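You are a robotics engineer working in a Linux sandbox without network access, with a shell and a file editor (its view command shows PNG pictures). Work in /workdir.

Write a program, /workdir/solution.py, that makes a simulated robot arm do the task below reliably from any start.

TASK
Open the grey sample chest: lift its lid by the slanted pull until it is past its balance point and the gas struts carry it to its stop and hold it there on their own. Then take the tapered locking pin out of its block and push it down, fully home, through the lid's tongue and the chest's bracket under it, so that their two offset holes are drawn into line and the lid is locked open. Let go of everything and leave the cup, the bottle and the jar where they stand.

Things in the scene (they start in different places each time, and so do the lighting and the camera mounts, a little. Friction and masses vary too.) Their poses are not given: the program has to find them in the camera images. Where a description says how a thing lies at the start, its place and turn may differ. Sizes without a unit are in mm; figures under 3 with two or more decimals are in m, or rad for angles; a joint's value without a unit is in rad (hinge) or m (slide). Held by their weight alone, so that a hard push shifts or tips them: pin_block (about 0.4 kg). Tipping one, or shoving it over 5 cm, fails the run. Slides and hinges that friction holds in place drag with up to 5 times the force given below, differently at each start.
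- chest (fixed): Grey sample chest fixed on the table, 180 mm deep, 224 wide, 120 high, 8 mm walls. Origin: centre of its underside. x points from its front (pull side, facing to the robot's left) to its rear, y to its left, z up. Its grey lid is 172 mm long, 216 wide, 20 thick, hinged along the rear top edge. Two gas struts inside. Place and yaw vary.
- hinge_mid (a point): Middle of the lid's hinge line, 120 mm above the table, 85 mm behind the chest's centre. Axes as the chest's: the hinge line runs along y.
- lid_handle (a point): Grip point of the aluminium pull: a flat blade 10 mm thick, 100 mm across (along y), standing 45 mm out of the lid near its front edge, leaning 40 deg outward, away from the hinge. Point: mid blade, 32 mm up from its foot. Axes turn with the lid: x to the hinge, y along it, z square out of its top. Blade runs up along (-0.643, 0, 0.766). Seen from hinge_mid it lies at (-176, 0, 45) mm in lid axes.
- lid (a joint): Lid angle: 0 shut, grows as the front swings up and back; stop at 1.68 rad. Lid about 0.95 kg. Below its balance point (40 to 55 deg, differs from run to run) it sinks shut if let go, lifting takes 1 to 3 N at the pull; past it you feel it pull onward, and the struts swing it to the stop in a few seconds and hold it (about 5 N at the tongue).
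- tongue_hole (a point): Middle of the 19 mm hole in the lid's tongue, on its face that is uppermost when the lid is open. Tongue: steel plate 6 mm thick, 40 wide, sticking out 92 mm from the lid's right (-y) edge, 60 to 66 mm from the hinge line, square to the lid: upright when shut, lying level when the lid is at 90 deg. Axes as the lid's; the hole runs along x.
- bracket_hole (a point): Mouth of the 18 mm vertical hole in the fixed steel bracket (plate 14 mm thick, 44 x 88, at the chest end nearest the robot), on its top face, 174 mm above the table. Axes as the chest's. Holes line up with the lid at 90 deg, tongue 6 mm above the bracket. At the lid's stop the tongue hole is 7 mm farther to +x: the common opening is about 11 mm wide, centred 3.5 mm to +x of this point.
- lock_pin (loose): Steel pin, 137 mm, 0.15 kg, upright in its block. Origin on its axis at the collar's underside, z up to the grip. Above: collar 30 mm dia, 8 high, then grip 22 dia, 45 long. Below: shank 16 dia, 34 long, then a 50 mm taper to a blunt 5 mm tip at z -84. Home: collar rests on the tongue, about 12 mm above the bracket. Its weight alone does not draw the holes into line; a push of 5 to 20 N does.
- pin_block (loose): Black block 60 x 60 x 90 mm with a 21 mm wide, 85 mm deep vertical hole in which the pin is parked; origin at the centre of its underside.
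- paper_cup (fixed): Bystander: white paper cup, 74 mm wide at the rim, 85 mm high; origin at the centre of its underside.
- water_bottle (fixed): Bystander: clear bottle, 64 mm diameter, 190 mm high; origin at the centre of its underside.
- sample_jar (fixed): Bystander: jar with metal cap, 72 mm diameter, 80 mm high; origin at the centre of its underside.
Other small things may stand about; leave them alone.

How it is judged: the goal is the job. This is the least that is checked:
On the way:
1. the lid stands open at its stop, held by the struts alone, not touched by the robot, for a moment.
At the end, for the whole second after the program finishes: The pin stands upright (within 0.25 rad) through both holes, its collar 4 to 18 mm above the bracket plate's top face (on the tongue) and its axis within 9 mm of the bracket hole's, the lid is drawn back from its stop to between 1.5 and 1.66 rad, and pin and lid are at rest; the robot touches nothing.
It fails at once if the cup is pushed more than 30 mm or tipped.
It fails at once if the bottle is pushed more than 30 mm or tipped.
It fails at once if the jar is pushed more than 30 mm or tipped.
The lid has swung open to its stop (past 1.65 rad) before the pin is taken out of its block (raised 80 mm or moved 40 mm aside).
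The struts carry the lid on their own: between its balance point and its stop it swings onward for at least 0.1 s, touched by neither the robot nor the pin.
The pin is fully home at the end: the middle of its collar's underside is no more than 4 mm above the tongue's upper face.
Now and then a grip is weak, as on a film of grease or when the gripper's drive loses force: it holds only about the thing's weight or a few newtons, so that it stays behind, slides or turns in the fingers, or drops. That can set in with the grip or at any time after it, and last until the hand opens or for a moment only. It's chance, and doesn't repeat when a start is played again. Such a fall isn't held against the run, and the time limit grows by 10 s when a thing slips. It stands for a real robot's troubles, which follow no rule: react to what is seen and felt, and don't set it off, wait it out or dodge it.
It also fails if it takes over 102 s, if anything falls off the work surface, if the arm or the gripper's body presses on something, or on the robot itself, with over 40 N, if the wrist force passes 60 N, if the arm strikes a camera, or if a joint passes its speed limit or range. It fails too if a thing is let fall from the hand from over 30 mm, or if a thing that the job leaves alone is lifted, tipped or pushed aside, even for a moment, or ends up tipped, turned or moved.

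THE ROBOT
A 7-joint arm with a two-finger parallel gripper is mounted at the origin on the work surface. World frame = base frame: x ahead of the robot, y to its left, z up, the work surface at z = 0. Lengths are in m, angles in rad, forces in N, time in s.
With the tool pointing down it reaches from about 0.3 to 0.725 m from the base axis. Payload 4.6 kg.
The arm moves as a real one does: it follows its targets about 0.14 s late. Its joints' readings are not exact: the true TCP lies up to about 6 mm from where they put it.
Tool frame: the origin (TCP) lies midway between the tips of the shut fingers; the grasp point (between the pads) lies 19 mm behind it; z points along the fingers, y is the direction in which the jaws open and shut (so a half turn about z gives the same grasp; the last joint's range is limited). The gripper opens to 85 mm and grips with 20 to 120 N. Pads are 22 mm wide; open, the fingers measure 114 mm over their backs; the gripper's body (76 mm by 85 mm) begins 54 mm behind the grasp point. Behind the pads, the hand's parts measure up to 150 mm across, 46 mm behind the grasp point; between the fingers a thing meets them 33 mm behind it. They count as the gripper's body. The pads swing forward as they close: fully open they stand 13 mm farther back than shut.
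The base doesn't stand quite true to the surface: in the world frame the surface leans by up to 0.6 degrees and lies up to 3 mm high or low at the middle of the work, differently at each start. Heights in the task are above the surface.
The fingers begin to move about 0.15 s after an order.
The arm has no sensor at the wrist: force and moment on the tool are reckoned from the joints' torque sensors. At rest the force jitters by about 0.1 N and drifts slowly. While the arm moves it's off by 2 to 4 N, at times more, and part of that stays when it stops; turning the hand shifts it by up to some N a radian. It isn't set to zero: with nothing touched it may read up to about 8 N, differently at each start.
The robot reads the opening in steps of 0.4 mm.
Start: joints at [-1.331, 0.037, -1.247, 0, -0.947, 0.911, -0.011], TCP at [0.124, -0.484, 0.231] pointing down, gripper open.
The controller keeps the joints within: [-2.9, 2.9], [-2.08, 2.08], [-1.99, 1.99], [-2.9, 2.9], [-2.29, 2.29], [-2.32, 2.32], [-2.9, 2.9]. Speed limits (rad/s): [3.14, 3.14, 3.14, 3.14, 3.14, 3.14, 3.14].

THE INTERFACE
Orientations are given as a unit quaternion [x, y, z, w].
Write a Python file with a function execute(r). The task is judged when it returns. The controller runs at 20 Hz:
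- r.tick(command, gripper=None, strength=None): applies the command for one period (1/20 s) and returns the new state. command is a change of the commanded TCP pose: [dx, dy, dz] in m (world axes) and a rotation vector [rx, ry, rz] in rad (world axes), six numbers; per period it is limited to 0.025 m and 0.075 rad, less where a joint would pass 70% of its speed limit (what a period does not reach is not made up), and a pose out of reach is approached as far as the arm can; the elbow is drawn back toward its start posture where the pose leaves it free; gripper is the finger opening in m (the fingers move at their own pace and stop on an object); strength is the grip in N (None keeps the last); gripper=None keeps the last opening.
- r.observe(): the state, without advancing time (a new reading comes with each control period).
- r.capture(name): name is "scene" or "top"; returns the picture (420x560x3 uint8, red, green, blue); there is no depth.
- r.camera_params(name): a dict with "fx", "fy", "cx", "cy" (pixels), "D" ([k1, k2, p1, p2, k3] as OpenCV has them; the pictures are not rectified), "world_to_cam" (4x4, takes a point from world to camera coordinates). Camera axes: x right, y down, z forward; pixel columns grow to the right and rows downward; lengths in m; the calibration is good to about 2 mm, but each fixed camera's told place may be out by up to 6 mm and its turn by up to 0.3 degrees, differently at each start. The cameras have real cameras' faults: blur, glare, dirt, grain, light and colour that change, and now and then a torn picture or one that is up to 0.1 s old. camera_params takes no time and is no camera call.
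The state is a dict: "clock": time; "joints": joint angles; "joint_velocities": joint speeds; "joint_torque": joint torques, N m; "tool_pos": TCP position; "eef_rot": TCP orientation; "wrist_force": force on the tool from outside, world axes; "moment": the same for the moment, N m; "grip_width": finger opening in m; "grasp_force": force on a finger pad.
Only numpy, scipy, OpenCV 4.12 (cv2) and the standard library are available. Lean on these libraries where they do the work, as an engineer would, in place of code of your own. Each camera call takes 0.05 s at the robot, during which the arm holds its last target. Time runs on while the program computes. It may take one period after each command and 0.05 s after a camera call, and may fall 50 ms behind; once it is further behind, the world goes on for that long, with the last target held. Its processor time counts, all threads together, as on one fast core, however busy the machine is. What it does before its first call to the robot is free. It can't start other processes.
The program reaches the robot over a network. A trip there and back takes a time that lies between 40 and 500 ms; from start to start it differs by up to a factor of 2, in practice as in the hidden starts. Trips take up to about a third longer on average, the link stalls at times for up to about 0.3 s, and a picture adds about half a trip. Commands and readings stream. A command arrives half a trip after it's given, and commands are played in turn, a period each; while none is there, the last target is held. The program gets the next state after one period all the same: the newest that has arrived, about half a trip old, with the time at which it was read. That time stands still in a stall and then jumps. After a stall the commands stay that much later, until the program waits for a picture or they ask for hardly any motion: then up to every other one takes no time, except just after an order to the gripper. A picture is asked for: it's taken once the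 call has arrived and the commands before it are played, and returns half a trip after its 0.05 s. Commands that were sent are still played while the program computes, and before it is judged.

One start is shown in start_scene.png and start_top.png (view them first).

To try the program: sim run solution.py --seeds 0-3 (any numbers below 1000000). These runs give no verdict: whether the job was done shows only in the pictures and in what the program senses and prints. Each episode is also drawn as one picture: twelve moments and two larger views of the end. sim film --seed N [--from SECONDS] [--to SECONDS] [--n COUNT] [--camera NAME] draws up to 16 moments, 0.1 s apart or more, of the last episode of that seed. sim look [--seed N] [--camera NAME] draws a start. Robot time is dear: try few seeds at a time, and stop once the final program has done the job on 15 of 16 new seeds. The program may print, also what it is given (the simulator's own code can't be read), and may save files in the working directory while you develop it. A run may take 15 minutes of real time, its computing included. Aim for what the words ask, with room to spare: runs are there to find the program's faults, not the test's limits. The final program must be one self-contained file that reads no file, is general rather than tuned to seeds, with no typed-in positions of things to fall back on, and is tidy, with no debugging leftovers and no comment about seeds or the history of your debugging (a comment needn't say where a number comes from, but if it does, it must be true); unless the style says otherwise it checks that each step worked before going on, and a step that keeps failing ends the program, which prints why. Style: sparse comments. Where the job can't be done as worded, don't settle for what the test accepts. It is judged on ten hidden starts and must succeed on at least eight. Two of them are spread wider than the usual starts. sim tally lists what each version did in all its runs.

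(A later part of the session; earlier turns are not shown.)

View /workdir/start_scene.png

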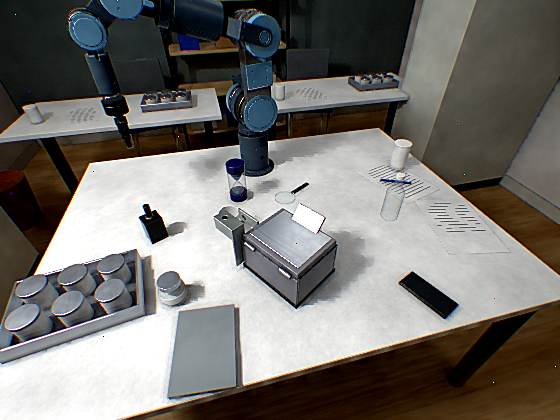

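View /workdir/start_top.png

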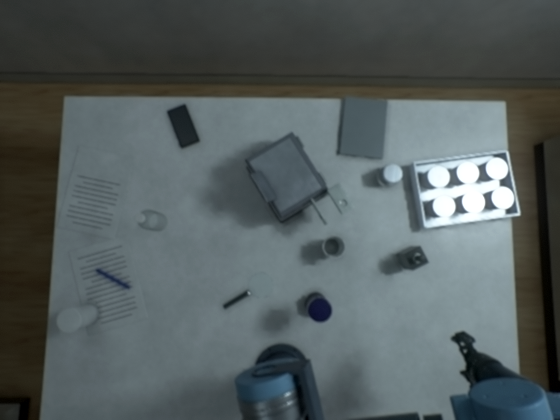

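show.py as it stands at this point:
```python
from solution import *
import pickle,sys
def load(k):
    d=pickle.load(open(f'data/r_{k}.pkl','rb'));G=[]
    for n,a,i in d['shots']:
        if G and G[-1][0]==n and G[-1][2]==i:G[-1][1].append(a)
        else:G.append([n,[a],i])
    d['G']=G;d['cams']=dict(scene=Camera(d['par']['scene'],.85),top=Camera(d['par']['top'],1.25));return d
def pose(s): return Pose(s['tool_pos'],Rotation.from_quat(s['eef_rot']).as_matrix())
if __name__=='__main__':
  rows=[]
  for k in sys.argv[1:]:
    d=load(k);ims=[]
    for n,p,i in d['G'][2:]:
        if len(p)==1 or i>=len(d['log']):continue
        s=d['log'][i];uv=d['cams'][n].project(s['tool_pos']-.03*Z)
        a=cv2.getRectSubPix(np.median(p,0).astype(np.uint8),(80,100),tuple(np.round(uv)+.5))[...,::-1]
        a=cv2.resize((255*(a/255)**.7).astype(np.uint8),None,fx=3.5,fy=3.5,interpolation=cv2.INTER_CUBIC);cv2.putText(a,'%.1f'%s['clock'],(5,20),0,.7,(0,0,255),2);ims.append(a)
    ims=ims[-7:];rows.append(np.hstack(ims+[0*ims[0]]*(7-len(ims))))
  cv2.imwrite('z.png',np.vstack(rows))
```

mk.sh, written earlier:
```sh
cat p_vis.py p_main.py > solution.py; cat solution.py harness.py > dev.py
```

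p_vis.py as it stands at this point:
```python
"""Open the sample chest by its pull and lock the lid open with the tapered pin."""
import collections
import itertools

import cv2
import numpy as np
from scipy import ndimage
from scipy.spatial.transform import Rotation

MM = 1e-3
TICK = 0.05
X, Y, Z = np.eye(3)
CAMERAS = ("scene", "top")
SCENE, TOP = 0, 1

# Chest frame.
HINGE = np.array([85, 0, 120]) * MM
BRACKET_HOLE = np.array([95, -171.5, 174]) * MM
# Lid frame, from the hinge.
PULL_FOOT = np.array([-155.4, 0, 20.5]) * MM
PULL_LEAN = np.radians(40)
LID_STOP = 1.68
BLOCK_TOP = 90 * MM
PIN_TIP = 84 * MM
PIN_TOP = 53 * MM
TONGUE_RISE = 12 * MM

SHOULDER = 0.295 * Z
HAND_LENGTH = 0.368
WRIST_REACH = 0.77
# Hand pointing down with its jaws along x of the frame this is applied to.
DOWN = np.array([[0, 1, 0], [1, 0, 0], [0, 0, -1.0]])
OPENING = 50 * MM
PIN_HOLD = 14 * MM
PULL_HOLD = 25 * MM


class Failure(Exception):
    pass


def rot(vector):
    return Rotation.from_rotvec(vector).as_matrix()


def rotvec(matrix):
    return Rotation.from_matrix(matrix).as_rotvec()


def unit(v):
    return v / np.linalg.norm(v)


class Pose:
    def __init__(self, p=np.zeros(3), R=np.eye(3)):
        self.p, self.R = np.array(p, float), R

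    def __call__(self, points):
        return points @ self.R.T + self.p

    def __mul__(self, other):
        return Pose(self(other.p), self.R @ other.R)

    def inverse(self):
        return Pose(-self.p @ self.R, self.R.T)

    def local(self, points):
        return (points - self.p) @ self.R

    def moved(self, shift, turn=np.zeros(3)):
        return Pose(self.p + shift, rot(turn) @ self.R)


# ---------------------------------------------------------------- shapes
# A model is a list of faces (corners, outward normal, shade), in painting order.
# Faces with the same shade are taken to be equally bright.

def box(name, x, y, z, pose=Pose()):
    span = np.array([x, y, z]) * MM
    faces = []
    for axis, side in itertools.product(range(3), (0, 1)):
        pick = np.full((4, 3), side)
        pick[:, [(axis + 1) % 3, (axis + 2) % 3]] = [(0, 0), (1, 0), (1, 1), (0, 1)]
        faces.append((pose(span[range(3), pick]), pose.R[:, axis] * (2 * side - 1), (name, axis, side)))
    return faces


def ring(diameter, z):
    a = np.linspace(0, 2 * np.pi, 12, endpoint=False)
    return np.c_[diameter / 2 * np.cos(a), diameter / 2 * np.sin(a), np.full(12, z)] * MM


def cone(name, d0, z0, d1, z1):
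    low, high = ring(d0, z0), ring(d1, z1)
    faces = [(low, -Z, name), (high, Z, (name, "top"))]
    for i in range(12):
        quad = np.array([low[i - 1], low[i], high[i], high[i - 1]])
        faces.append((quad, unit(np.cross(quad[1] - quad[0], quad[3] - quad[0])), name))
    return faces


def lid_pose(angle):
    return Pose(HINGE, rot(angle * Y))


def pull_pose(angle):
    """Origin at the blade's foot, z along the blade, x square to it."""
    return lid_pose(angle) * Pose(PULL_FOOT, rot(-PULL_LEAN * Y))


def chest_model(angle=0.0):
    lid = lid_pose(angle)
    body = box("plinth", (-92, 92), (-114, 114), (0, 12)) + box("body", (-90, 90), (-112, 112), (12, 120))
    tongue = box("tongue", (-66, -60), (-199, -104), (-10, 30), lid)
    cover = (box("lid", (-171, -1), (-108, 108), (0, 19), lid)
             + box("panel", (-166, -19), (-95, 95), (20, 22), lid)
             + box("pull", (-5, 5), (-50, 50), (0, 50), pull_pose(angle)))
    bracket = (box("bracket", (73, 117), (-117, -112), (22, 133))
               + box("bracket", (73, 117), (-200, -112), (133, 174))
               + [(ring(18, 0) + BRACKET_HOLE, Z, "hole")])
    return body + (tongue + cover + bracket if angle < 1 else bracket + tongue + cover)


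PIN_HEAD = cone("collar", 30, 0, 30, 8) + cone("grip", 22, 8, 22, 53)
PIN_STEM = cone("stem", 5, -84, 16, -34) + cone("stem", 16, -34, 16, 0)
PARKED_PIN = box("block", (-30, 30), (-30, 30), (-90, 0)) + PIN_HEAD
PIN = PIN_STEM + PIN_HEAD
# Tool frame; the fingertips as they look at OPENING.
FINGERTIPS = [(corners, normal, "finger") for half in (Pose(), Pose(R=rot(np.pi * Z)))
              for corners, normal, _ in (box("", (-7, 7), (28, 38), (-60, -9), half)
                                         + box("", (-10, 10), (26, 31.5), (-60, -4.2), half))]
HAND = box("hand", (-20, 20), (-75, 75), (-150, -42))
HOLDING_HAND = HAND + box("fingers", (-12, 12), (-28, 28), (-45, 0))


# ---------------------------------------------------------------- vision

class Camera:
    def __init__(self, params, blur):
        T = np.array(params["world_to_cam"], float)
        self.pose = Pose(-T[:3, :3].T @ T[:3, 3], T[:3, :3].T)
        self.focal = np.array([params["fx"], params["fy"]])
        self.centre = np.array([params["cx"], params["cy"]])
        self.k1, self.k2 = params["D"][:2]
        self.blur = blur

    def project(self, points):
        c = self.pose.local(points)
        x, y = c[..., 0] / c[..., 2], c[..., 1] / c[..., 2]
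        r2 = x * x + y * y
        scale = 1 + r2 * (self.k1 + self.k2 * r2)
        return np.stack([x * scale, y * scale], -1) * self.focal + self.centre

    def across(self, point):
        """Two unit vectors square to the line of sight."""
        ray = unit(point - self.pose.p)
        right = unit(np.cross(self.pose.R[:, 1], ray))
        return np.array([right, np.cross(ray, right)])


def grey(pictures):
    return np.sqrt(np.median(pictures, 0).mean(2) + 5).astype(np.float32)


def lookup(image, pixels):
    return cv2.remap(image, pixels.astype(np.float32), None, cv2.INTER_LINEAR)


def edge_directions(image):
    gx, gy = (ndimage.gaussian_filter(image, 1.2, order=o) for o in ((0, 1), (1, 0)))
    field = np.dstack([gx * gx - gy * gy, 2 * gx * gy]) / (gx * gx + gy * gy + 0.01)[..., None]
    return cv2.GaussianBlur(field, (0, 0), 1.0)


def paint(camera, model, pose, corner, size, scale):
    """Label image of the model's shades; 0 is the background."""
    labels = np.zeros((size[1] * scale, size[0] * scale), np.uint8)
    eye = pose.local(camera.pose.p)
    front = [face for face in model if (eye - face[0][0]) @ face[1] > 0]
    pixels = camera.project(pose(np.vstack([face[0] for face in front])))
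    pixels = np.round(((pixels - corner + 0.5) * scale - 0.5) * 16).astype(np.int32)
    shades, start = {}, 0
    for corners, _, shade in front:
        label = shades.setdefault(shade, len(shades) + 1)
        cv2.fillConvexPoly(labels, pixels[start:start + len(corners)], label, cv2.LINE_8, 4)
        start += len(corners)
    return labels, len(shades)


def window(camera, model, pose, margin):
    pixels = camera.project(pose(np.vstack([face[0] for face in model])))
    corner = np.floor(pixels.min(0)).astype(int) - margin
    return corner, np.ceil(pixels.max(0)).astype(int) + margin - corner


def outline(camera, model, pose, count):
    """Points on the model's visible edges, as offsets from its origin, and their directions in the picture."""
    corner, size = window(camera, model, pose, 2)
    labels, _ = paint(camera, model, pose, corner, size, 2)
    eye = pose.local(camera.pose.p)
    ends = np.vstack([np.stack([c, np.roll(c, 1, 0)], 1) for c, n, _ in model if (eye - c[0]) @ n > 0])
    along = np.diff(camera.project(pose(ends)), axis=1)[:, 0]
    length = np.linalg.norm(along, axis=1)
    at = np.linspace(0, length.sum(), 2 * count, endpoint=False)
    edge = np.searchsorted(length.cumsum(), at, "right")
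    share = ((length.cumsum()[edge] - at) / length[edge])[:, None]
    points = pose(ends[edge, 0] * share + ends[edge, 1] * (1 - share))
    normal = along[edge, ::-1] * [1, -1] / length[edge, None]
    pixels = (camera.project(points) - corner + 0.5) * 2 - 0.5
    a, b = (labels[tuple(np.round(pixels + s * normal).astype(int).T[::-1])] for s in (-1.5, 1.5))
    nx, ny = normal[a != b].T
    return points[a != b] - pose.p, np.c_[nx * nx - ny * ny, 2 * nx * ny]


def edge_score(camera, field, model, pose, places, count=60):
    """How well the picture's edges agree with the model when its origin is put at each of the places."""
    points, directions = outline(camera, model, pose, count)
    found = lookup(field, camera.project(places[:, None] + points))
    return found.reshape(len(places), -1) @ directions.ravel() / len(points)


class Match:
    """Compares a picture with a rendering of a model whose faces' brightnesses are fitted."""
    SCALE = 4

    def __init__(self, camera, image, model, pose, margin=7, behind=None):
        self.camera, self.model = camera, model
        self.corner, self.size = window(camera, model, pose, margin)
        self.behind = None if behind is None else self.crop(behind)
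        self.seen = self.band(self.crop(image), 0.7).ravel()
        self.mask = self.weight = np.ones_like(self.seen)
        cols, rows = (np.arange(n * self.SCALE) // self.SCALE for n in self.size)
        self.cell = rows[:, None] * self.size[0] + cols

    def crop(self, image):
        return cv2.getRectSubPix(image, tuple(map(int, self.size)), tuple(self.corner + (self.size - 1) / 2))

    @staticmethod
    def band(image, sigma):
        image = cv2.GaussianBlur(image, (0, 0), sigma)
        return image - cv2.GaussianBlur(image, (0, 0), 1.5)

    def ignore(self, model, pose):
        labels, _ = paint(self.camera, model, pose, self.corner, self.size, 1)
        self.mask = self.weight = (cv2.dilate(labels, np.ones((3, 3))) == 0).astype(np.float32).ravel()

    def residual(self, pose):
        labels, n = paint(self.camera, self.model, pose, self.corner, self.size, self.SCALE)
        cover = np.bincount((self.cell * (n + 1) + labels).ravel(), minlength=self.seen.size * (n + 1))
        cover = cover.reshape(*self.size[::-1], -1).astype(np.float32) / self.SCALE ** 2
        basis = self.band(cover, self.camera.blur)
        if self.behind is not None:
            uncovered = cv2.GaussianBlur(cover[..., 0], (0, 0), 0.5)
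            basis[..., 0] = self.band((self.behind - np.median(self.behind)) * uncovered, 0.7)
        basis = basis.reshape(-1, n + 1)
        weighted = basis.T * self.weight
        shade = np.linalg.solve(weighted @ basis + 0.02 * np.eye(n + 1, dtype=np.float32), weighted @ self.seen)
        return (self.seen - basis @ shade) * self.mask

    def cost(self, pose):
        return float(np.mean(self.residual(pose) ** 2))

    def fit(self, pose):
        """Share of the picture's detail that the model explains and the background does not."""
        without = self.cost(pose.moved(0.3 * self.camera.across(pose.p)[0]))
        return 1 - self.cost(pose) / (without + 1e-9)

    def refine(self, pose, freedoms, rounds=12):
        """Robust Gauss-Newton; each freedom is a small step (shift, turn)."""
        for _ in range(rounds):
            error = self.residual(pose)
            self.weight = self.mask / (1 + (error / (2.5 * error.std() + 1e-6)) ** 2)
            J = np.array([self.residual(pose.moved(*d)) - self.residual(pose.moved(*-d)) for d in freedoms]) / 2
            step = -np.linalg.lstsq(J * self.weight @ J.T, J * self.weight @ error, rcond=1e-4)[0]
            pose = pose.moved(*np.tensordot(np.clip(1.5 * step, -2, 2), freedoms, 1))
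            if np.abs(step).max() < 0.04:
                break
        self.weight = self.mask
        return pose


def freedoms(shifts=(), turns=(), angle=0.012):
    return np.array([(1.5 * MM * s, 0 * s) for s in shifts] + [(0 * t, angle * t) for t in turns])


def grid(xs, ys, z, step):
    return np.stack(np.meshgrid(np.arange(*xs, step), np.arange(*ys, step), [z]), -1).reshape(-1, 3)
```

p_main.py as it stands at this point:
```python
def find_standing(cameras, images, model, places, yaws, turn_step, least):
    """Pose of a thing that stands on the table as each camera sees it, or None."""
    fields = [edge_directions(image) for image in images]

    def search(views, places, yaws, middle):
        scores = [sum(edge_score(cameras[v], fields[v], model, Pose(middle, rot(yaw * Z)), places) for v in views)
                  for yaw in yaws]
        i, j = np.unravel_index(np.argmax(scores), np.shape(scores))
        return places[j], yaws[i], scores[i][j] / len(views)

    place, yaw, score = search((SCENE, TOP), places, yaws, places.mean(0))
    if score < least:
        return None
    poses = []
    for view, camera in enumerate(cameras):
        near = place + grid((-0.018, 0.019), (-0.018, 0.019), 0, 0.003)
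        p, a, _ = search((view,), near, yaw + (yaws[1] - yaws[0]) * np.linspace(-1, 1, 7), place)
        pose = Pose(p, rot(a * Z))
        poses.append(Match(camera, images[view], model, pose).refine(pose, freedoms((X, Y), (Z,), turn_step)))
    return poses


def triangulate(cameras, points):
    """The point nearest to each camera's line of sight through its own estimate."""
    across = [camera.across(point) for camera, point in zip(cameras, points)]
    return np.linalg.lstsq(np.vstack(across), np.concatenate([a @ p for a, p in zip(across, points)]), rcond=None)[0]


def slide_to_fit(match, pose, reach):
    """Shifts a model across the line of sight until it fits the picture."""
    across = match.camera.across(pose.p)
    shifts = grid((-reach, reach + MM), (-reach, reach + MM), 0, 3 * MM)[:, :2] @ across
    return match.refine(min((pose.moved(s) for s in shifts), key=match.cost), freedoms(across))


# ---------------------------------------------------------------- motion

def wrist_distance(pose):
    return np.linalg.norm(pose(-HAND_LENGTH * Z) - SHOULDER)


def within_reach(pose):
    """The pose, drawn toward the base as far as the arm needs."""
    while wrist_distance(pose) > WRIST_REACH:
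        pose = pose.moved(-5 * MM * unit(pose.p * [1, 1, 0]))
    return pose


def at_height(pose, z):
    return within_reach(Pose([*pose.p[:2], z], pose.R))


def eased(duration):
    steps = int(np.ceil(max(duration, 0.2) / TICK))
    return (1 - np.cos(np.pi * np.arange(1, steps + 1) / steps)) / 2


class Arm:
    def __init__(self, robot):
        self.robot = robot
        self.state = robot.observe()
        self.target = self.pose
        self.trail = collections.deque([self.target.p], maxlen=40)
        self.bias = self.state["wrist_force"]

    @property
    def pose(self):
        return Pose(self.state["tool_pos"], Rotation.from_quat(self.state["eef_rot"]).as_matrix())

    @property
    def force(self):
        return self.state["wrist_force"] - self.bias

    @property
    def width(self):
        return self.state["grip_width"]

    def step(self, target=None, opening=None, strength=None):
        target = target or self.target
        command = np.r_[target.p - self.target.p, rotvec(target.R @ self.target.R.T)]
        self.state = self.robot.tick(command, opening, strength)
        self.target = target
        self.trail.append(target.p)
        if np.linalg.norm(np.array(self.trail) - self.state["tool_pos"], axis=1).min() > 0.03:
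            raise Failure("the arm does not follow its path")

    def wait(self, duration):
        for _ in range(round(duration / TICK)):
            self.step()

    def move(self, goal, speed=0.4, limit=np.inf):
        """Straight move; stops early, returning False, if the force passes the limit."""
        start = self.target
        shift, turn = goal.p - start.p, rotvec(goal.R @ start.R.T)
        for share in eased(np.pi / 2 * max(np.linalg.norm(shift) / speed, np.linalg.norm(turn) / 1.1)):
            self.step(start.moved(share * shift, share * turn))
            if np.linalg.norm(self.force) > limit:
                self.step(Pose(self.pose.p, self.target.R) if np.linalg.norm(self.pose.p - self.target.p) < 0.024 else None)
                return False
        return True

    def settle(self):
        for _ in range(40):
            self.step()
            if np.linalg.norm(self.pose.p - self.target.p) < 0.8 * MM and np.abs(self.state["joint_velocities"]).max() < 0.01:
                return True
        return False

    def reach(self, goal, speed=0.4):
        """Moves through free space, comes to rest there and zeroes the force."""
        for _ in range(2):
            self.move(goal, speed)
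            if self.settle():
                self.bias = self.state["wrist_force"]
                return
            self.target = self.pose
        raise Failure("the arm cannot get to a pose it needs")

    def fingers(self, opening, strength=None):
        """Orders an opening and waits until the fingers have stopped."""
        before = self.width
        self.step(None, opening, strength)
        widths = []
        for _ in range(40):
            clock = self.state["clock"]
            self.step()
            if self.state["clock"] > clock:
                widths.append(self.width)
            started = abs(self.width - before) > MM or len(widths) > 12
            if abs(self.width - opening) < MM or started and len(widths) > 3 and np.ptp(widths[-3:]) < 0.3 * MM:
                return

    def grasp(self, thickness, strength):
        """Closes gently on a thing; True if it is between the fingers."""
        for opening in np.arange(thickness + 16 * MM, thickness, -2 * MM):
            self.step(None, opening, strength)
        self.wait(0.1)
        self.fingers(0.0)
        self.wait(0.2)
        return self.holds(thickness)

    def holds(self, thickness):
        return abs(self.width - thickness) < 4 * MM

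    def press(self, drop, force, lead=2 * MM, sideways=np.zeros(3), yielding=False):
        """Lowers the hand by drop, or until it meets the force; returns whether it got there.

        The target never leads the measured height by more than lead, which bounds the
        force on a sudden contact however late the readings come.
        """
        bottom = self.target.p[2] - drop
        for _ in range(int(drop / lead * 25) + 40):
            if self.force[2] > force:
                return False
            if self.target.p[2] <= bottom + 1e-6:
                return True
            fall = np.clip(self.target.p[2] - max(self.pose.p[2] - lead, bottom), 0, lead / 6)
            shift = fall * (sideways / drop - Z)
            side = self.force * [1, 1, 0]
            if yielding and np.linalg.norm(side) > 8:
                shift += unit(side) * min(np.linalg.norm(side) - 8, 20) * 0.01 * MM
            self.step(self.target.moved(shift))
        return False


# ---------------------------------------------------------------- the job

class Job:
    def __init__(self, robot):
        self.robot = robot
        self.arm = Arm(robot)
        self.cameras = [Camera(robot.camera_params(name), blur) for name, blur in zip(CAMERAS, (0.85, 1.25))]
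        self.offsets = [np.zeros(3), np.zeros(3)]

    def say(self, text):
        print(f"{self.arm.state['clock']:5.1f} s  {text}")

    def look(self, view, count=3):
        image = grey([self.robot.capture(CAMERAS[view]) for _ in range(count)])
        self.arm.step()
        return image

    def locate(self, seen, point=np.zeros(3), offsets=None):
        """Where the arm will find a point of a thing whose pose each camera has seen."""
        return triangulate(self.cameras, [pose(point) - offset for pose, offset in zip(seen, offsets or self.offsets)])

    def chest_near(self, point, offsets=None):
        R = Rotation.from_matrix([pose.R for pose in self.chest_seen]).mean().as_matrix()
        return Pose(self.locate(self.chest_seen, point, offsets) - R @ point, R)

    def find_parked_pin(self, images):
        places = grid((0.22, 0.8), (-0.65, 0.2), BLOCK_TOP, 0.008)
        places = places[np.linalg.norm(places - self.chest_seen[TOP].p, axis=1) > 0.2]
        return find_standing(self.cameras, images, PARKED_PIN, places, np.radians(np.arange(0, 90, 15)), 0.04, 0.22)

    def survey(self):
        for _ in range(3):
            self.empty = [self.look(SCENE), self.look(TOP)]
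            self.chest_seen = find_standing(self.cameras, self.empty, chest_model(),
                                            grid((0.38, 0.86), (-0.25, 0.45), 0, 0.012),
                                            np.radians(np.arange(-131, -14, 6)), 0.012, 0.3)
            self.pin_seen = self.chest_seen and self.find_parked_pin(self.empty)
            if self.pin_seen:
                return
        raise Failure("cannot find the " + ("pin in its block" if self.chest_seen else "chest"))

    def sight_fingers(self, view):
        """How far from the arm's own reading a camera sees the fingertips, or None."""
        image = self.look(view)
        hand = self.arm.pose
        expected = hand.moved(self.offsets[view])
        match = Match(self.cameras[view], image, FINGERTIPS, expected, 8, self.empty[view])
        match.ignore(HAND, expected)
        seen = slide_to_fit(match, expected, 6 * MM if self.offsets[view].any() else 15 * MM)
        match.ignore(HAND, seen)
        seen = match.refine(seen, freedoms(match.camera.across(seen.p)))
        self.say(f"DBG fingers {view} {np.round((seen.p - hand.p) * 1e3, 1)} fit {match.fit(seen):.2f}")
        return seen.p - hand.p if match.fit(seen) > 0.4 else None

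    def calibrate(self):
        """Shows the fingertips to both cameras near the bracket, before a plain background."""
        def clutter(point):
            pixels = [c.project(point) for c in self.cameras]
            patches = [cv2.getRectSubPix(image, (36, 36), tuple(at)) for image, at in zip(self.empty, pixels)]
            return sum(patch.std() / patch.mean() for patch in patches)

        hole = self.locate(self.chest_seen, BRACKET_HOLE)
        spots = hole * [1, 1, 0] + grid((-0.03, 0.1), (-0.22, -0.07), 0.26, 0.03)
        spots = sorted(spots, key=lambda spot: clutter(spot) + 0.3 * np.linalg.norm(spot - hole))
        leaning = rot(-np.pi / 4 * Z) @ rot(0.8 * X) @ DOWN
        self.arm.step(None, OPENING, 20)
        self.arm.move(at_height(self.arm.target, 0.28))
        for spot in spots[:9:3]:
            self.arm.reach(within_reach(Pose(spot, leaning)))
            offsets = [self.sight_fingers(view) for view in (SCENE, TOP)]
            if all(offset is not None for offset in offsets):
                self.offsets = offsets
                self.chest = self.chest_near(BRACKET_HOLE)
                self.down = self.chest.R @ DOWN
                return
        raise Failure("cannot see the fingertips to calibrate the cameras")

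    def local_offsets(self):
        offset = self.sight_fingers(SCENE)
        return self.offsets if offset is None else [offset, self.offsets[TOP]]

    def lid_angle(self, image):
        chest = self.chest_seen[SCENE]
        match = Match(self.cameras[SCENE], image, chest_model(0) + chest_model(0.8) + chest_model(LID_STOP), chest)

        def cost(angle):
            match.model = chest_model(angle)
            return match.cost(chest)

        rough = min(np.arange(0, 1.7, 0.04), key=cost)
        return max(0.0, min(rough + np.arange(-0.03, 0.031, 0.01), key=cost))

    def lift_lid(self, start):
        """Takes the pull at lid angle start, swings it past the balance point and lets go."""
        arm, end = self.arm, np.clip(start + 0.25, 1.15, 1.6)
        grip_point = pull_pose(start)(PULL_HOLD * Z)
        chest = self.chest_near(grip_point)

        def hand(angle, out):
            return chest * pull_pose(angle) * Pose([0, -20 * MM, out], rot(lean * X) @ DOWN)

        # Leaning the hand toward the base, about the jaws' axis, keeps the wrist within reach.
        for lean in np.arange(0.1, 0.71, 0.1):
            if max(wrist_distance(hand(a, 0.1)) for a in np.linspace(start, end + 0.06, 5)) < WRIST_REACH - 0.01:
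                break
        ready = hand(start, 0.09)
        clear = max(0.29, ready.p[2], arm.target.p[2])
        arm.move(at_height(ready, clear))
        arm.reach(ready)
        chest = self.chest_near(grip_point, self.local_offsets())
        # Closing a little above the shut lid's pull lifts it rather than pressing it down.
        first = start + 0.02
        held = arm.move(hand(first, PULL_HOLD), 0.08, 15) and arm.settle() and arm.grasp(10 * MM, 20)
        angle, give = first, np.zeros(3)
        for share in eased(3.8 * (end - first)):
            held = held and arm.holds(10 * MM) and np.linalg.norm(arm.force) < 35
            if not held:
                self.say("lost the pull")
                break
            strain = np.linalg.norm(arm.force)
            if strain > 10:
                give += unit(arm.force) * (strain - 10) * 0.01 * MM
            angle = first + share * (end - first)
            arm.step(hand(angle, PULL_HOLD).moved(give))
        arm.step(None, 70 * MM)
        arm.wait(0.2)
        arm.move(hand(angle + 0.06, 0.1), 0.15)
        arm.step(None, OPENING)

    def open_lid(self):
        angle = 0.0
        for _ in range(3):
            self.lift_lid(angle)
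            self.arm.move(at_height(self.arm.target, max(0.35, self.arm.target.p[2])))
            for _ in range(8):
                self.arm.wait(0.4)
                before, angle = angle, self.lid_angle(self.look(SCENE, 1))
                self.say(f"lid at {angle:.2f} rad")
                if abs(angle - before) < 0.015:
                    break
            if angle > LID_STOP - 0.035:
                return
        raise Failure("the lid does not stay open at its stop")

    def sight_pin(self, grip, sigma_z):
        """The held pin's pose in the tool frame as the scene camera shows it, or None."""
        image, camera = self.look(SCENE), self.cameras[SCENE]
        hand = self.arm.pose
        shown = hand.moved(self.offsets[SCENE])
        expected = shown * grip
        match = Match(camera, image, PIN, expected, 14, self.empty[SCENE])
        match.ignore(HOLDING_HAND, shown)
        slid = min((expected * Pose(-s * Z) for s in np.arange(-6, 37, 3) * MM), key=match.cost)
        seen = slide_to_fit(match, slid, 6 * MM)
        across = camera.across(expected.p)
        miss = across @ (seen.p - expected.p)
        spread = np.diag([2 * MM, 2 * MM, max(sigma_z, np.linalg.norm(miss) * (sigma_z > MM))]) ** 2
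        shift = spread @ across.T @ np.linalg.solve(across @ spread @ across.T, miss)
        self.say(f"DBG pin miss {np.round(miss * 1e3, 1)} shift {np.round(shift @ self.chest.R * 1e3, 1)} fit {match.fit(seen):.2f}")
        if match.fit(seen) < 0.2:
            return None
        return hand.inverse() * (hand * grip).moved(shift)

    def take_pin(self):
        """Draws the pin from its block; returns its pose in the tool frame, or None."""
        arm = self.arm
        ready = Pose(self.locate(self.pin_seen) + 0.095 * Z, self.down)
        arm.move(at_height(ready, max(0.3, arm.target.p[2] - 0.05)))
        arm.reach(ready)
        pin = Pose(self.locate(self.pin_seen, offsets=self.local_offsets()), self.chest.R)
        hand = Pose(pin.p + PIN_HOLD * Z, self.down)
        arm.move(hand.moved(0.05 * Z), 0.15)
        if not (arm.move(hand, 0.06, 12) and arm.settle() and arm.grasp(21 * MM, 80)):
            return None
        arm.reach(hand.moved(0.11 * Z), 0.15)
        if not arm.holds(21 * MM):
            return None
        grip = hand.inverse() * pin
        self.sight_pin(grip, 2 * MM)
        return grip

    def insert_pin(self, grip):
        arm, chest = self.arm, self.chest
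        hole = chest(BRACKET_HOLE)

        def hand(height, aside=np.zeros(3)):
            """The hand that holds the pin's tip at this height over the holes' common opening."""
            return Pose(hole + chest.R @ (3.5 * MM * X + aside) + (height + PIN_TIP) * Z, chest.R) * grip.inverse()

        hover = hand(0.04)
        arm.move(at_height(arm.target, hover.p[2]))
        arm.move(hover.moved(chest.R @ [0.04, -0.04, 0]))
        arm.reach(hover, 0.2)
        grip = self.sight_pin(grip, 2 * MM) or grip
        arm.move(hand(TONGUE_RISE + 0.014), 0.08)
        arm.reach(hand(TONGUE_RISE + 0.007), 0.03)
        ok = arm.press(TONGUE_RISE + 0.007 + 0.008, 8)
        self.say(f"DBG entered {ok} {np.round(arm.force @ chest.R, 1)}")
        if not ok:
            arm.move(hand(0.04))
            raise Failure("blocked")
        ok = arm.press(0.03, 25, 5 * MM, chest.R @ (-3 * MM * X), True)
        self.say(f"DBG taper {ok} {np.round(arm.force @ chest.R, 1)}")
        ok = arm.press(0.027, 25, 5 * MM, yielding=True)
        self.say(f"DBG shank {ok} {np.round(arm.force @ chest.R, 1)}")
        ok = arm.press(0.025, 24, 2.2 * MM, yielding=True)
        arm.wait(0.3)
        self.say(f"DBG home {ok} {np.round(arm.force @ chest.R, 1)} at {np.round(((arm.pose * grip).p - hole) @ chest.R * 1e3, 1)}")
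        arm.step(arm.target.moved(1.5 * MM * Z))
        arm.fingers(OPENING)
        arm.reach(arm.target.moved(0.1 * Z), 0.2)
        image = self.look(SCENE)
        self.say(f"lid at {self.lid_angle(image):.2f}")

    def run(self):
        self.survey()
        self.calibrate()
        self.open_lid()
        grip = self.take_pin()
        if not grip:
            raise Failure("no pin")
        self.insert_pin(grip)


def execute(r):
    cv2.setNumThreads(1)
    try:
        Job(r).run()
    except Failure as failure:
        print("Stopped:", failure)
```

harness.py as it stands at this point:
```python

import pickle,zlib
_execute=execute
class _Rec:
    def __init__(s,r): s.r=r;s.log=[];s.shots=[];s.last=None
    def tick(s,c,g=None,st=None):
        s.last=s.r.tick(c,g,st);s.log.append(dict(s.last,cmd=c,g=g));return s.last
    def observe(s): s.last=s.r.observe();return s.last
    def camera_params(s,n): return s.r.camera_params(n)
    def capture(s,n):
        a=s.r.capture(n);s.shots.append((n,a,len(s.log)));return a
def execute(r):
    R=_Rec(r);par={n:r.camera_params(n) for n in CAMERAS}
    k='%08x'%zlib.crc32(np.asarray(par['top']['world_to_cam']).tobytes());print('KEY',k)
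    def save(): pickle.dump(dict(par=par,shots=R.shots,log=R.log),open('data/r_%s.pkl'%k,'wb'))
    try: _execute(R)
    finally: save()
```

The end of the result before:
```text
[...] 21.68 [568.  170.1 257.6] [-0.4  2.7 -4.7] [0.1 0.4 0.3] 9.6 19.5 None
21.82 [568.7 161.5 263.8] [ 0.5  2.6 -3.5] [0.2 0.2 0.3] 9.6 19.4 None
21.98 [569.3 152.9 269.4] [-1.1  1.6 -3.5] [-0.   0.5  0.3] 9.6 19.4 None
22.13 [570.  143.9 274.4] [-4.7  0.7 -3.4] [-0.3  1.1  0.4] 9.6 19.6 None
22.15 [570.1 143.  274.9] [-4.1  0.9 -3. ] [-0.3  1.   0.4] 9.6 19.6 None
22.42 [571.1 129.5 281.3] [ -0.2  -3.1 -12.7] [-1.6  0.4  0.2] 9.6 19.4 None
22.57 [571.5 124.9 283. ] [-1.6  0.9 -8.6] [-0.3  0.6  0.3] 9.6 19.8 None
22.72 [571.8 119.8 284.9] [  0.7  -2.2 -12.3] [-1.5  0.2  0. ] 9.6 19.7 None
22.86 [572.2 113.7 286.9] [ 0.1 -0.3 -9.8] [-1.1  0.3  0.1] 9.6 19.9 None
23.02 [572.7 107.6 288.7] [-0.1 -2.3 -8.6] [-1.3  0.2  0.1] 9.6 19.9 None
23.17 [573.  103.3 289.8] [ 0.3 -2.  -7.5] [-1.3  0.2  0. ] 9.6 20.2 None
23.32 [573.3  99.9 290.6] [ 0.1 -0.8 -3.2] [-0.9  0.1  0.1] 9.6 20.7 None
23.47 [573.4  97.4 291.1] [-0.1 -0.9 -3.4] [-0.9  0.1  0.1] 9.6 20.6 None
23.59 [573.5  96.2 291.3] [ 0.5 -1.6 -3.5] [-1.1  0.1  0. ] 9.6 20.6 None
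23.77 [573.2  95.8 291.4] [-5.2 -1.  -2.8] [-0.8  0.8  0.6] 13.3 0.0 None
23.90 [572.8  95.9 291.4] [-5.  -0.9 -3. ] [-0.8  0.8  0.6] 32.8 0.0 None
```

```bash
cd /workdir; python3 -c "
from show import *
np.set_printoptions(precision=1,suppress=True,linewidth=160)
for k,a,b in(('e4191a37',35,41.3),):
  for l in load(k)['log'][::2]:
    if a<l['clock']<b: print('%.2f'%l['clock'],l['tool_pos']*1e3,l['wrist_force'],l['moment'],'%.1f %.1f'%(l['grip_width']*1e3,l['grasp_force']),l['g'])
"; sim film --seed 0 --from 36 --to 51.6 --n 12
```

```text
35.02 [ 561.2 -274.3  200.9] [-4.1 -0.4 -5.8] [-0.3  0.7  0.2] 20.3 78.1 None
35.13 [ 561.  -274.2  206.8] [-3.6 -0.5 -6.3] [-0.3  0.7  0.2] 20.3 78.1 None
35.23 [ 560.7 -274.1  208.4] [-4.  -0.8 -6.3] [-0.4  0.7  0.2] 20.3 78.1 None
35.31 [ 560.5 -274.   208.5] [-4.4 -0.8 -6.4] [-0.4  0.8  0.2] 20.3 78.1 None
36.41 [ 561.1 -274.2  208.9] [-4.6 -1.2 -6.5] [-0.4  0.8  0.2] 20.3 78.1 None
36.52 [ 561.1 -274.2  209. ] [-4.6 -1.2 -6.5] [-0.4  0.8  0.2] 20.3 78.1 None
36.62 [ 561.1 -274.2  209. ] [-4.5 -1.2 -6.5] [-0.4  0.8  0.2] 20.3 78.1 None
36.73 [ 560.3 -273.8  213.5] [-5.3 -1.3 -8.9] [-0.5  0.9  0.2] 20.3 78.1 None
36.82 [ 560.2 -273.7  232.7] [-3.4 -1.5 -5.9] [-0.4  0.6  0.1] 20.3 78.2 None
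36.92 [ 561.  -274.1  266.3] [-3.  -0.9 -4.9] [-0.4  0.6  0.1] 20.3 78.2 None
37.02 [ 561.7 -274.5  295.6] [-4.3 -0.7 -4.8] [-0.4  0.8  0.2] 20.3 78.1 None
37.12 [ 561.2 -273.5  306.7] [-4.  -1.9 -4.4] [-0.5  0.7  0.2] 20.3 78.1 None
37.19 [ 558.3 -269.5  308.1] [-3.1 -3.8 -4.3] [-0.7  0.6  0.1] 20.3 78.1 None
37.32 [ 548.3 -254.3  308.4] [-4.6 -4.5 -4.5] [-0.9  0.9  0.2] 20.3 78.1 None
37.42 [ 536.1 -234.8  308.8] [-2.6 -3.7 -4.4] [-0.7  0.5  0.1] 20.3 78.1 None
37.51 [ 521.7 -212.   309.1] [-3.7 -3.2 -4.6] [-0.6  0.7  0.2] 20.3 78.1 None
37.61 [ 503.4 -183.1  309.4] [-3.8 -3.9 -5.9] [-0.8  0.7  0.2] 20.3 78.1 None
37.73 [ 480.  -146.3  309.6] [-5.  -2.9 -3.3] [-0.6  0.9  0.2] 20.3 78.1 None
37.82 [ 461.2 -116.9  309.7] [-4.2 -0.1 -4.9] [-0.2  0.7  0.2] 20.3 78.1 None
37.92 [441.4 -86.1 309.6] [-5.  -0.8 -4.3] [-0.3  0.9  0.2] 20.3 78.1 None
38.02 [423.6 -58.5 309.5] [-5.3 -0.6 -4.3] [-0.3  0.9  0.2] 20.3 78.1 None
38.12 [408.7 -35.7 309.4] [-4.5 -2.6 -5.8] [-0.7  0.7  0.2] 20.3 78.1 None
38.22 [397.6 -18.9 309.3] [-3.2 -3.3 -4.4] [-0.8  0.5  0.1] 20.3 78.2 None
38.32 [391.2  -9.  309.2] [-2.3 -1.4 -5.2] [-0.5  0.4  0.1] 21.0 36.9 None
38.40 [389.9  -4.9 309.1] [-2.3 -2.9 -3.7] [-0.6  0.4  0.1] 21.0 34.7 None
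38.52 [395.6   3.7 308.6] [-4.4 -2.1 -4.4] [-0.4  0.7  0.2] 21.0 34.6 None
38.62 [406.7  16.1 308.6] [-5.9 -2.3 -5.4] [-0.6  1.   0.3] 21.0 34.6 None
38.72 [417.5  28.6 308.4] [-3.7 -0.4 -4.9] [-0.3  0.7  0.2] 21.0 34.6 None
38.79 [422.5  34.7 308.3] [-3.7 -1.6 -5.8] [-0.6  0.7  0.2] 21.0 34.6 None
38.91 [424.7  37.8 308.5] [-3.9 -1.9 -5.6] [-0.5  0.7  0.2] 21.0 34.6 None
39.01 [425.   38.2 308.8] [-4.1 -1.6 -5.5] [-0.5  0.7  0.2] 21.0 34.6 None
40.06 [425.3  38.4 308.9] [-4.3 -1.1 -5.4] [-0.4  0.8  0.2] 21.0 34.6 None
40.15 [425.3  38.4 308.9] [-4.4 -1.1 -5.4] [-0.4  0.8  0.2] 21.0 34.6 None
40.26 [425.3  38.3 308.9] [-4.3 -1.1 -5.4] [-0.4  0.8  0.2] 21.0 34.6 None
40.36 [425.2  38.3 308.6] [-4.1 -0.9 -5. ] [-0.3  0.7  0.2] 21.0 34.6 None
40.47 [425.5  38.4 305.9] [-4.3  0.1 -3.9] [-0.1  0.8  0.2] 21.0 34.6 None
40.56 [425.9  38.5 301. ] [-4.1  0.4 -3.6] [-0.   0.7  0.2] 21.0 34.6 None
40.65 [425.9  38.5 294.5] [-4.2  1.2 -2.6] [0.2 0.7 0.2] 21.0 34.6 None
40.75 [425.6  38.6 287.4] [-5.1  0.7 -3.5] [0.  0.9 0.3] 21.0 34.6 None
40.86 [425.6  38.6 281.8] [-5.5  1.1 -4. ] [0.1 1.  0.3] 21.0 34.6 None
40.96 [425.6  38.7 279.7] [-6.1  0.8 -3.2] [0.1 1.1 0.3] 21.0 34.6 None
41.07 [425.7  38.7 277.9] [-6.   0.6 -3.1] [-0.   1.1  0.3] 21.0 34.7 None
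41.16 [425.7  38.6 275.8] [-5.  -0.3 -3.3] [-0.2  0.9  0.3] 21.0 34.6 None
41.27 [425.6  38.6 273.4] [-4.8 -0.7 -3.5] [-0.4  0.8  0.2] 21.0 34.6 None
picture: /workdir/pics/part_0_0.png
```

```bash
cd /workdir; python3 - <<'E'
s=open('p_vis.py').read()
a=s.index('# Tool frame; the fingertips');b=s.index('# ---------------------------------------------------------------- vision')
s=s[:a]+'''# Tool frame: the hand behind the fingertips.
HAND = box("hand", (-20, 20), (-75, 75), (-150, -42))


def fingertips(near_side):
    """Tool frame, at OPENING; near_side is the sign of y on the camera's side."""
    def part(name, x, y, z, side):
        return box(name, x, sorted(np.multiply(y, side)), z)

    far, near = ([part("back", (-7, 7), (28, 38), (-60, -9), side), part("pad", (-10, 10), (26, 31.5), (-60, -4.2), side)]
                 for side in (-near_side, near_side))
    return far[0] + far[1] + near[1] + near[0]


'''+s[b:]
open('p_vis.py','w').write(s)

s=open('p_main.py').read()
s=s.replace('''        match = Match(self.cameras[view], image, FINGERTIPS, expected, 8, self.empty[view])
''','''        model = fingertips(np.copysign(1, hand.local(self.cameras[view].pose.p)[1]))
        match = Match(self.cameras[view], image, model, expected, 8, self.empty[view])
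''')
s=s.replace('''def wrist_distance(pose):
    return np.linalg.norm(pose(-HAND_LENGTH * Z) - SHOULDER)
''','''def wrist(pose):
    return pose(-HAND_LENGTH * Z) - SHOULDER


def wrist_distance(pose):
    return np.linalg.norm(wrist(pose))
''')
a=s.index('        for share in eased(np.pi / 2 * max');b=s.index('    def settle')
s=s[:a]+'''        wrists = np.array([wrist(start.moved(s * shift, s * turn)) for s in np.linspace(0, 1, 11)])
        swing = 10 * np.abs(np.diff(np.unwrap(np.arctan2(wrists[:, 1], wrists[:, 0])))).max()
        for share in eased(np.pi / 2 * max(np.linalg.norm(shift) / speed, np.linalg.norm(turn) / 1.1, swing / 1.4)):
            self.step(start.moved(share * shift, share * turn))
            if np.linalg.norm(self.force) > limit:
                self.back_off()
                return False
        return True

    def back_off(self):
        """Takes the target back to where the arm was last read to be."""
        self.step(self.target.moved(np.clip(self.pose.p - self.target.p, -0.014, 0.014)))

'''+s[b:]
a=s.index('    def press(');b=s.index('# ---------------------------------------------------------------- the job')
s=s[:a]+'''    def press(self, bottom, force, sideways=np.zeros(3), yielding=False, holding=None):
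        """Lowers the hand to a height; False if it meets the force or loses what it holds first.

        The target never leads the measured height by more than LEAD, which bounds the
        force of a sudden contact however late the readings come.
        """
        drop = self.target.p[2] - bottom
        for _ in range(int(abs(drop) / (0.1 * MM)) + 40):
            if self.force[2] > force or holding and not self.holds(holding):
                break
            if self.pose.p[2] < bottom + LEAD:
                return True
            fall = np.clip(self.target.p[2] - self.pose.p[2] + LEAD, 0, LEAD / 6)
            shift = fall * (sideways / drop - Z)
            side = self.force * [1, 1, 0]
            if yielding and np.linalg.norm(side) > 10:
                shift += unit(side) * min(np.linalg.norm(side) - 10, 20) * 0.01 * MM
            self.step(self.target.moved(shift))
        self.step(self.target.moved((self.pose.p[2] - self.target.p[2]) * Z))
        return False


class HoleSearch:
    """Keeps track of where the two holes' common opening can be after each miss."""

    def __init__(self):
        self.errors = grid((-15, 16), (-15, 16), 0, 1.0)
        self.belief = np.exp(-np.sum(self.errors ** 2, 1) / (2 * 4.0 ** 2))
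        self.aim = np.array([3.5, 0, 0])

    def passes(self, aim):
        tip = aim + self.errors
        return np.linalg.norm(tip - 7 * X, axis=1) < 6.5, np.linalg.norm(tip, axis=1) < 6

    def missed(self, on_tongue):
        tongue, bracket = self.passes(self.aim)
        self.belief *= np.where(tongue & bracket, 0.03, np.where(tongue != on_tongue, 1.0, 0.2))
        self.aim = max(self.errors + 3.5 * X, key=lambda aim: self.belief @ np.logical_and(*self.passes(aim)))


'''+s[b:]
a=s.index('    def sight_pin');b=s.index('def execute')
s=s[:a]+'''    def take_pin(self):
        """Draws the pin from its block; returns its pose in the tool frame, or None."""
        arm = self.arm
        ready = Pose(self.locate(self.pin_seen) + 0.095 * Z, self.down)
        arm.move(at_height(ready, max(0.3, arm.target.p[2] - 0.05)))
        arm.reach(ready)
        pin = Pose(self.locate(self.pin_seen, offsets=self.local_offsets()), self.chest.R)
        hand = Pose(pin.p + PIN_HOLD * Z, self.down)
        arm.move(hand.moved(0.05 * Z), 0.15)
        held = arm.move(hand, 0.06, 12) and arm.settle() and arm.grasp(PIN_GRIP, 80)
        if not held:
            arm.fingers(OPENING)
        arm.move(hand.moved(0.13 * Z), 0.15)
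        arm.wait(0.2)
        return hand.inverse() * pin if held and arm.holds(PIN_GRIP) else None

    def insert_pin(self, grip):
        """Carries the pin over and pushes it in; returns how far above home it felt a firm stop, or None."""
        arm, chest, search = self.arm, self.chest, HoleSearch()
        hole = chest(BRACKET_HOLE)

        def hand(height):
            """The hand that holds the pin's tip at this height over the bracket."""
            return Pose(hole + chest.R @ search.aim * MM + (height + PIN_TIP) * Z, chest.R) * grip.inverse()

        def tip_height():
            return (arm.pose * grip).p[2] - PIN_TIP - hole[2]

        hover = hand(0.055)
        arm.move(at_height(arm.target, hover.p[2]), 0.25)
        arm.move(hover.moved(chest.R @ [0.03, -0.03, 0]), 0.3)
        arm.move(hover, 0.15)
        arm.move(hand(TONGUE_RISE + 0.02), 0.08)
        for _ in range(7):
            arm.reach(hand(TONGUE_RISE + 0.006), 0.04)
            if arm.press(hand(-0.01).p[2], 7, holding=PIN_GRIP):
                break
            if not arm.holds(PIN_GRIP):
                return None
            self.say(f"the pin's tip stopped {tip_height() / MM:.0f} mm above the bracket")
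            search.missed(tip_height() > TONGUE_RISE / 2)
            arm.move(Pose([*arm.target.p[:2], hand(TONGUE_RISE + 0.006).p[2]], arm.target.R), 0.06)
        else:
            raise Failure("the pin does not find the holes")
        self.say(f"DBG entered {np.round(arm.force @ chest.R, 1)}")
        # The taper draws the tongue over, and the pin with it toward the bracket hole's middle.
        if arm.press(hand(-0.04).p[2], 24, chest.R @ (-2.5 * MM * X), True, PIN_GRIP):
            self.say(f"DBG taper {np.round(arm.force @ chest.R, 1)}")
            if arm.press(hand(TONGUE_RISE - PIN_TIP - 0.016).p[2], 22, yielding=True, holding=PIN_GRIP):
                return None
        self.say(f"DBG home {np.round(arm.force @ chest.R, 1)} at {np.round(((arm.pose * grip).p - hole) @ chest.R * 1e3, 1)}")
        return tip_height() + PIN_TIP - TONGUE_RISE if arm.holds(PIN_GRIP) else None

    def run(self):
        arm = self.arm
        self.survey()
        self.calibrate()
        self.open_lid()
        grip = self.take_pin()
        if not grip:
            raise Failure("no pin")
        print(self.insert_pin(grip))
        arm.fingers(OPENING)
        arm.reach(arm.target.moved(0.1 * Z), 0.2)
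        self.say(f"lid at {self.lid_angle(self.look(SCENE)):.2f}")


'''+s[b:]
s=s.replace("arm.grasp(10 * MM, 20)","arm.grasp(PULL_GRIP, 20)").replace("arm.holds(10 * MM)","arm.holds(PULL_GRIP)")
open('p_main.py','w').write(s)
s=open('p_vis.py').read()
s=s.replace("PULL_HOLD = 25 * MM\n","PULL_HOLD = 25 * MM\nPIN_GRIP = 21 * MM\nPULL_GRIP = 10 * MM\nLEAD = 2.6 * MM\n")
open('p_vis.py','w').write(s)
s=open('harness.py').read()
s=s.replace("    finally: save()","""    finally:
        save();f=np.array([l['grasp_force'] for l in R.log]);w=np.array([l['grip_width'] for l in R.log]);o=[];last=0
        for i in range(3,len(f)-3):
            if abs(f[i]-last)>.25*last+3 and np.ptp(f[i:i+3])<3: last=f[i];o.append('%.1fs:%.0fN/%.1f'%(R.log[i]['clock'],f[i],w[i]*1e3))
        print('GRIP',*o)""")
open('harness.py','w').write(s)
E
sh mk.sh; time sim run dev.py --seeds 2-7
```

```text
seed 2: ran (61.47 s, 3.06 s of it while the program computed)
  peaks (forces smoothed over 0.04 s; joint_speed as a share of its limit): {'wrist_N': 30.41, 'joint_speed': 0.69}
  printed:
    KEY 77142b43
      9.6 s  DBG fingers 0 [-1.   6.3  2. ] fit 0.77
     10.7 s  DBG fingers 1 [6.3 2.6 1. ] fit 0.94
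     17.1 s  DBG fingers 0 [-2.6  4.4  2.3] fit 0.92
     26.6 s  lid at 1.70 rad
     27.6 s  lid at 1.70 rad
     31.5 s  DBG fingers 0 [-0.9  5.8  1.9] fit 0.92
     44.5 s  DBG entered [0.7 0.6 1.4]
     49.9 s  DBG taper [7.6 4.8 3.4]
     56.9 s  DBG home [ 4.4  0.9 27.5] at [ 1.6  0.7 10.4]
    -0.0015647317674995671
     59.9 s  lid at 1.66
    GRIP 19.8s:20N/9.6 24.8s:0N/14.4 34.4s:20N/21.4 34.6s:77N/20.3 57.2s:1N/26.2
seed 3: ran (56.33 s, 2.06 s of it while the program computed)
  peaks (forces smoothed over 0.04 s; joint_speed as a share of its limit): {'wrist_N': 27.18, 'joint_speed': 0.65}
  printed:
    KEY 1daed47f
      7.6 s  DBG fingers 0 [-0.7  2.8  0.8] fit 0.79
      8.4 s  DBG fingers 1 [ 1.5 -2.8  0.7] fit 0.85
     13.6 s  DBG fingers 0 [-0.4  0.8 -1.2] fit 0.93
     22.8 s  lid at 1.67 rad
     23.7 s  lid at 1.67 rad
     27.9 s  DBG fingers 0 [-1.   2.2  1.4] fit 0.86
     40.9 s  DBG entered [-0.3 -1.1  1.8]
     45.9 s  DBG taper [7.1 1.1 2.2]
     52.2 s  DBG home [ 4.4 -0.8 25.5] at [ 1.9  0.6 10.4]
    -0.0016331860837095376
     54.7 s  lid at 1.63
    GRIP 15.9s:4N/12.9 16.1s:21N/10.0 21.0s:0N/15.9 30.7s:19N/21.4 30.8s:78N/20.3 52.5s:1N/26.2
seed 4: ran (54.76 s, 2.09 s of it while the program computed)
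  peaks (forces smoothed over 0.04 s; joint_speed as a share of its limit): {'wrist_N': 31.49, 'joint_speed': 0.69}
  printed:
    KEY ce66db27
      8.0 s  DBG fingers 0 [-4.5  3.2  5.5] fit 0.85
      8.8 s  DBG fingers 1 [-5.8  0.7 -1.2] fit 0.83
     14.9 s  DBG fingers 0 [-5.9  3.   7. ] fit 0.73
     24.1 s  lid at 1.68 rad
     25.0 s  lid at 1.68 rad
     28.2 s  DBG fingers 0 [-5.4  2.5  6.7] fit 0.89
     40.4 s  DBG entered [ 0.5 -0.4 -0.4]
     44.9 s  DBG taper [8.5 2.9 2.9]
     50.5 s  DBG home [ 7.8 -2.6 28.3] at [ 1.7  0.3 11.6]
    -0.0004380091969299789
     53.1 s  lid at 1.63
    GRIP 17.5s:21N/10.0 22.3s:0N/14.4 30.9s:18N/21.4 31.1s:78N/20.3 50.9s:1N/24.0
seed 5: ran (55.45 s, 1.97 s of it while the program computed)
  peaks (forces smoothed over 0.04 s; joint_speed as a share of its limit): {'wrist_N': 27.81, 'joint_speed': 0.68}
  printed:
    KEY dce6dce1
      7.5 s  DBG fingers 0 [-2.9  0.1  3.9] fit 0.80
      8.2 s  DBG fingers 1 [-2.1  1.  -0.6] fit 0.93
     14.3 s  DBG fingers 0 [-1.2 -0.1  1.8] fit 0.89
     23.4 s  lid at 1.69 rad
     24.2 s  lid at 1.69 rad
     28.1 s  DBG fingers 0 [-2.1 -1.8  3.5] fit 0.77
     41.4 s  DBG entered [4.3 2.1 4.2]
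     46.2 s  DBG taper [8.9 3.  2.9]
     51.5 s  DBG home [ 7.4 -0.4 26.6] at [ 1.9  0.6 12.4]
    0.00037161553079835194
     53.9 s  lid at 1.64
    GRIP 16.4s:4N/14.8 16.6s:22N/9.6 21.6s:0N/11.1 31.0s:78N/20.3 51.8s:1N/27.3
seed 6: ran (55.59 s, 1.99 s of it while the program computed)
  peaks (forces smoothed over 0.04 s; joint_speed as a share of its limit): {'wrist_N': 28.0, 'joint_speed': 0.63}
  printed:
    KEY e8dda2ae
      7.5 s  DBG fingers 0 [-1.3  2.7  1.7] fit 0.88
      8.2 s  DBG fingers 1 [-2.1 -0.7 -0. ] fit 0.89
     13.1 s  DBG fingers 0 [-2.1  2.1  2.3] fit 0.94
     22.4 s  lid at 1.68 rad
     23.2 s  lid at 1.68 rad
     26.9 s  DBG fingers 0 [-1.3  1.6  2.1] fit 0.89
     40.1 s  DBG entered [6.5 1.9 3. ]
     45.4 s  DBG taper [ 6.  10.8  5.1]
     51.5 s  DBG home [-1.3  6.3 24.7] at [ 2.2  2.8 16.5]
    0.004531841044095718
     54.1 s  lid at 1.64
    GRIP 15.7s:21N/10.0 20.6s:0N/13.3 29.8s:78N/20.3 51.9s:1N/26.2
seed 7: ran (55.53 s, 1.82 s of it while the program computed)
  peaks (forces smoothed over 0.04 s; joint_speed as a share of its limit): {'wrist_N': 28.42, 'joint_speed': 0.69}
  printed:
    KEY 2d9a7b9e
      7.5 s  DBG fingers 0 [-2.9  5.5  4.4] fit 0.59
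      8.3 s  DBG fingers 1 [-0.7 -0.2 -0.1] fit 0.92
     14.2 s  DBG fingers 0 [-2.7  3.3  2.5] fit 0.88
     23.2 s  lid at 1.69 rad
     24.1 s  lid at 1.69 rad
     27.9 s  DBG fingers 0 [-3.6  5.   5.4] fit 0.85
     40.3 s  DBG entered [-1.2  0.4  0.5]
     45.8 s  DBG taper [ 6.4 -1.1  1. ]
     51.3 s  DBG home [ 4.7 -3.9 27.2] at [ 1.6 -0.1 11. ]
    -0.0009728957594953742
     54.0 s  lid at 1.64
    GRIP 16.6s:21N/9.6 21.4s:0N/14.4 30.6s:20N/21.4 30.8s:78N/20.3 51.7s:1N/25.1
seed 2 drawn, picture: /workdir/pics/film_23_2.png
seed 3 drawn, picture: /workdir/pics/film_23_3.png
seed 4 drawn, picture: /workdir/pics/film_23_4.png
seed 5 drawn, picture: /workdir/pics/film_23_5.png
seed 6 drawn, picture: /workdir/pics/film_23_6.png
seed 7 drawn, picture: /workdir/pics/film_23_7.png
6 run

real	2m46.959s
user	0m0.045s
sys	0m0.000s
```

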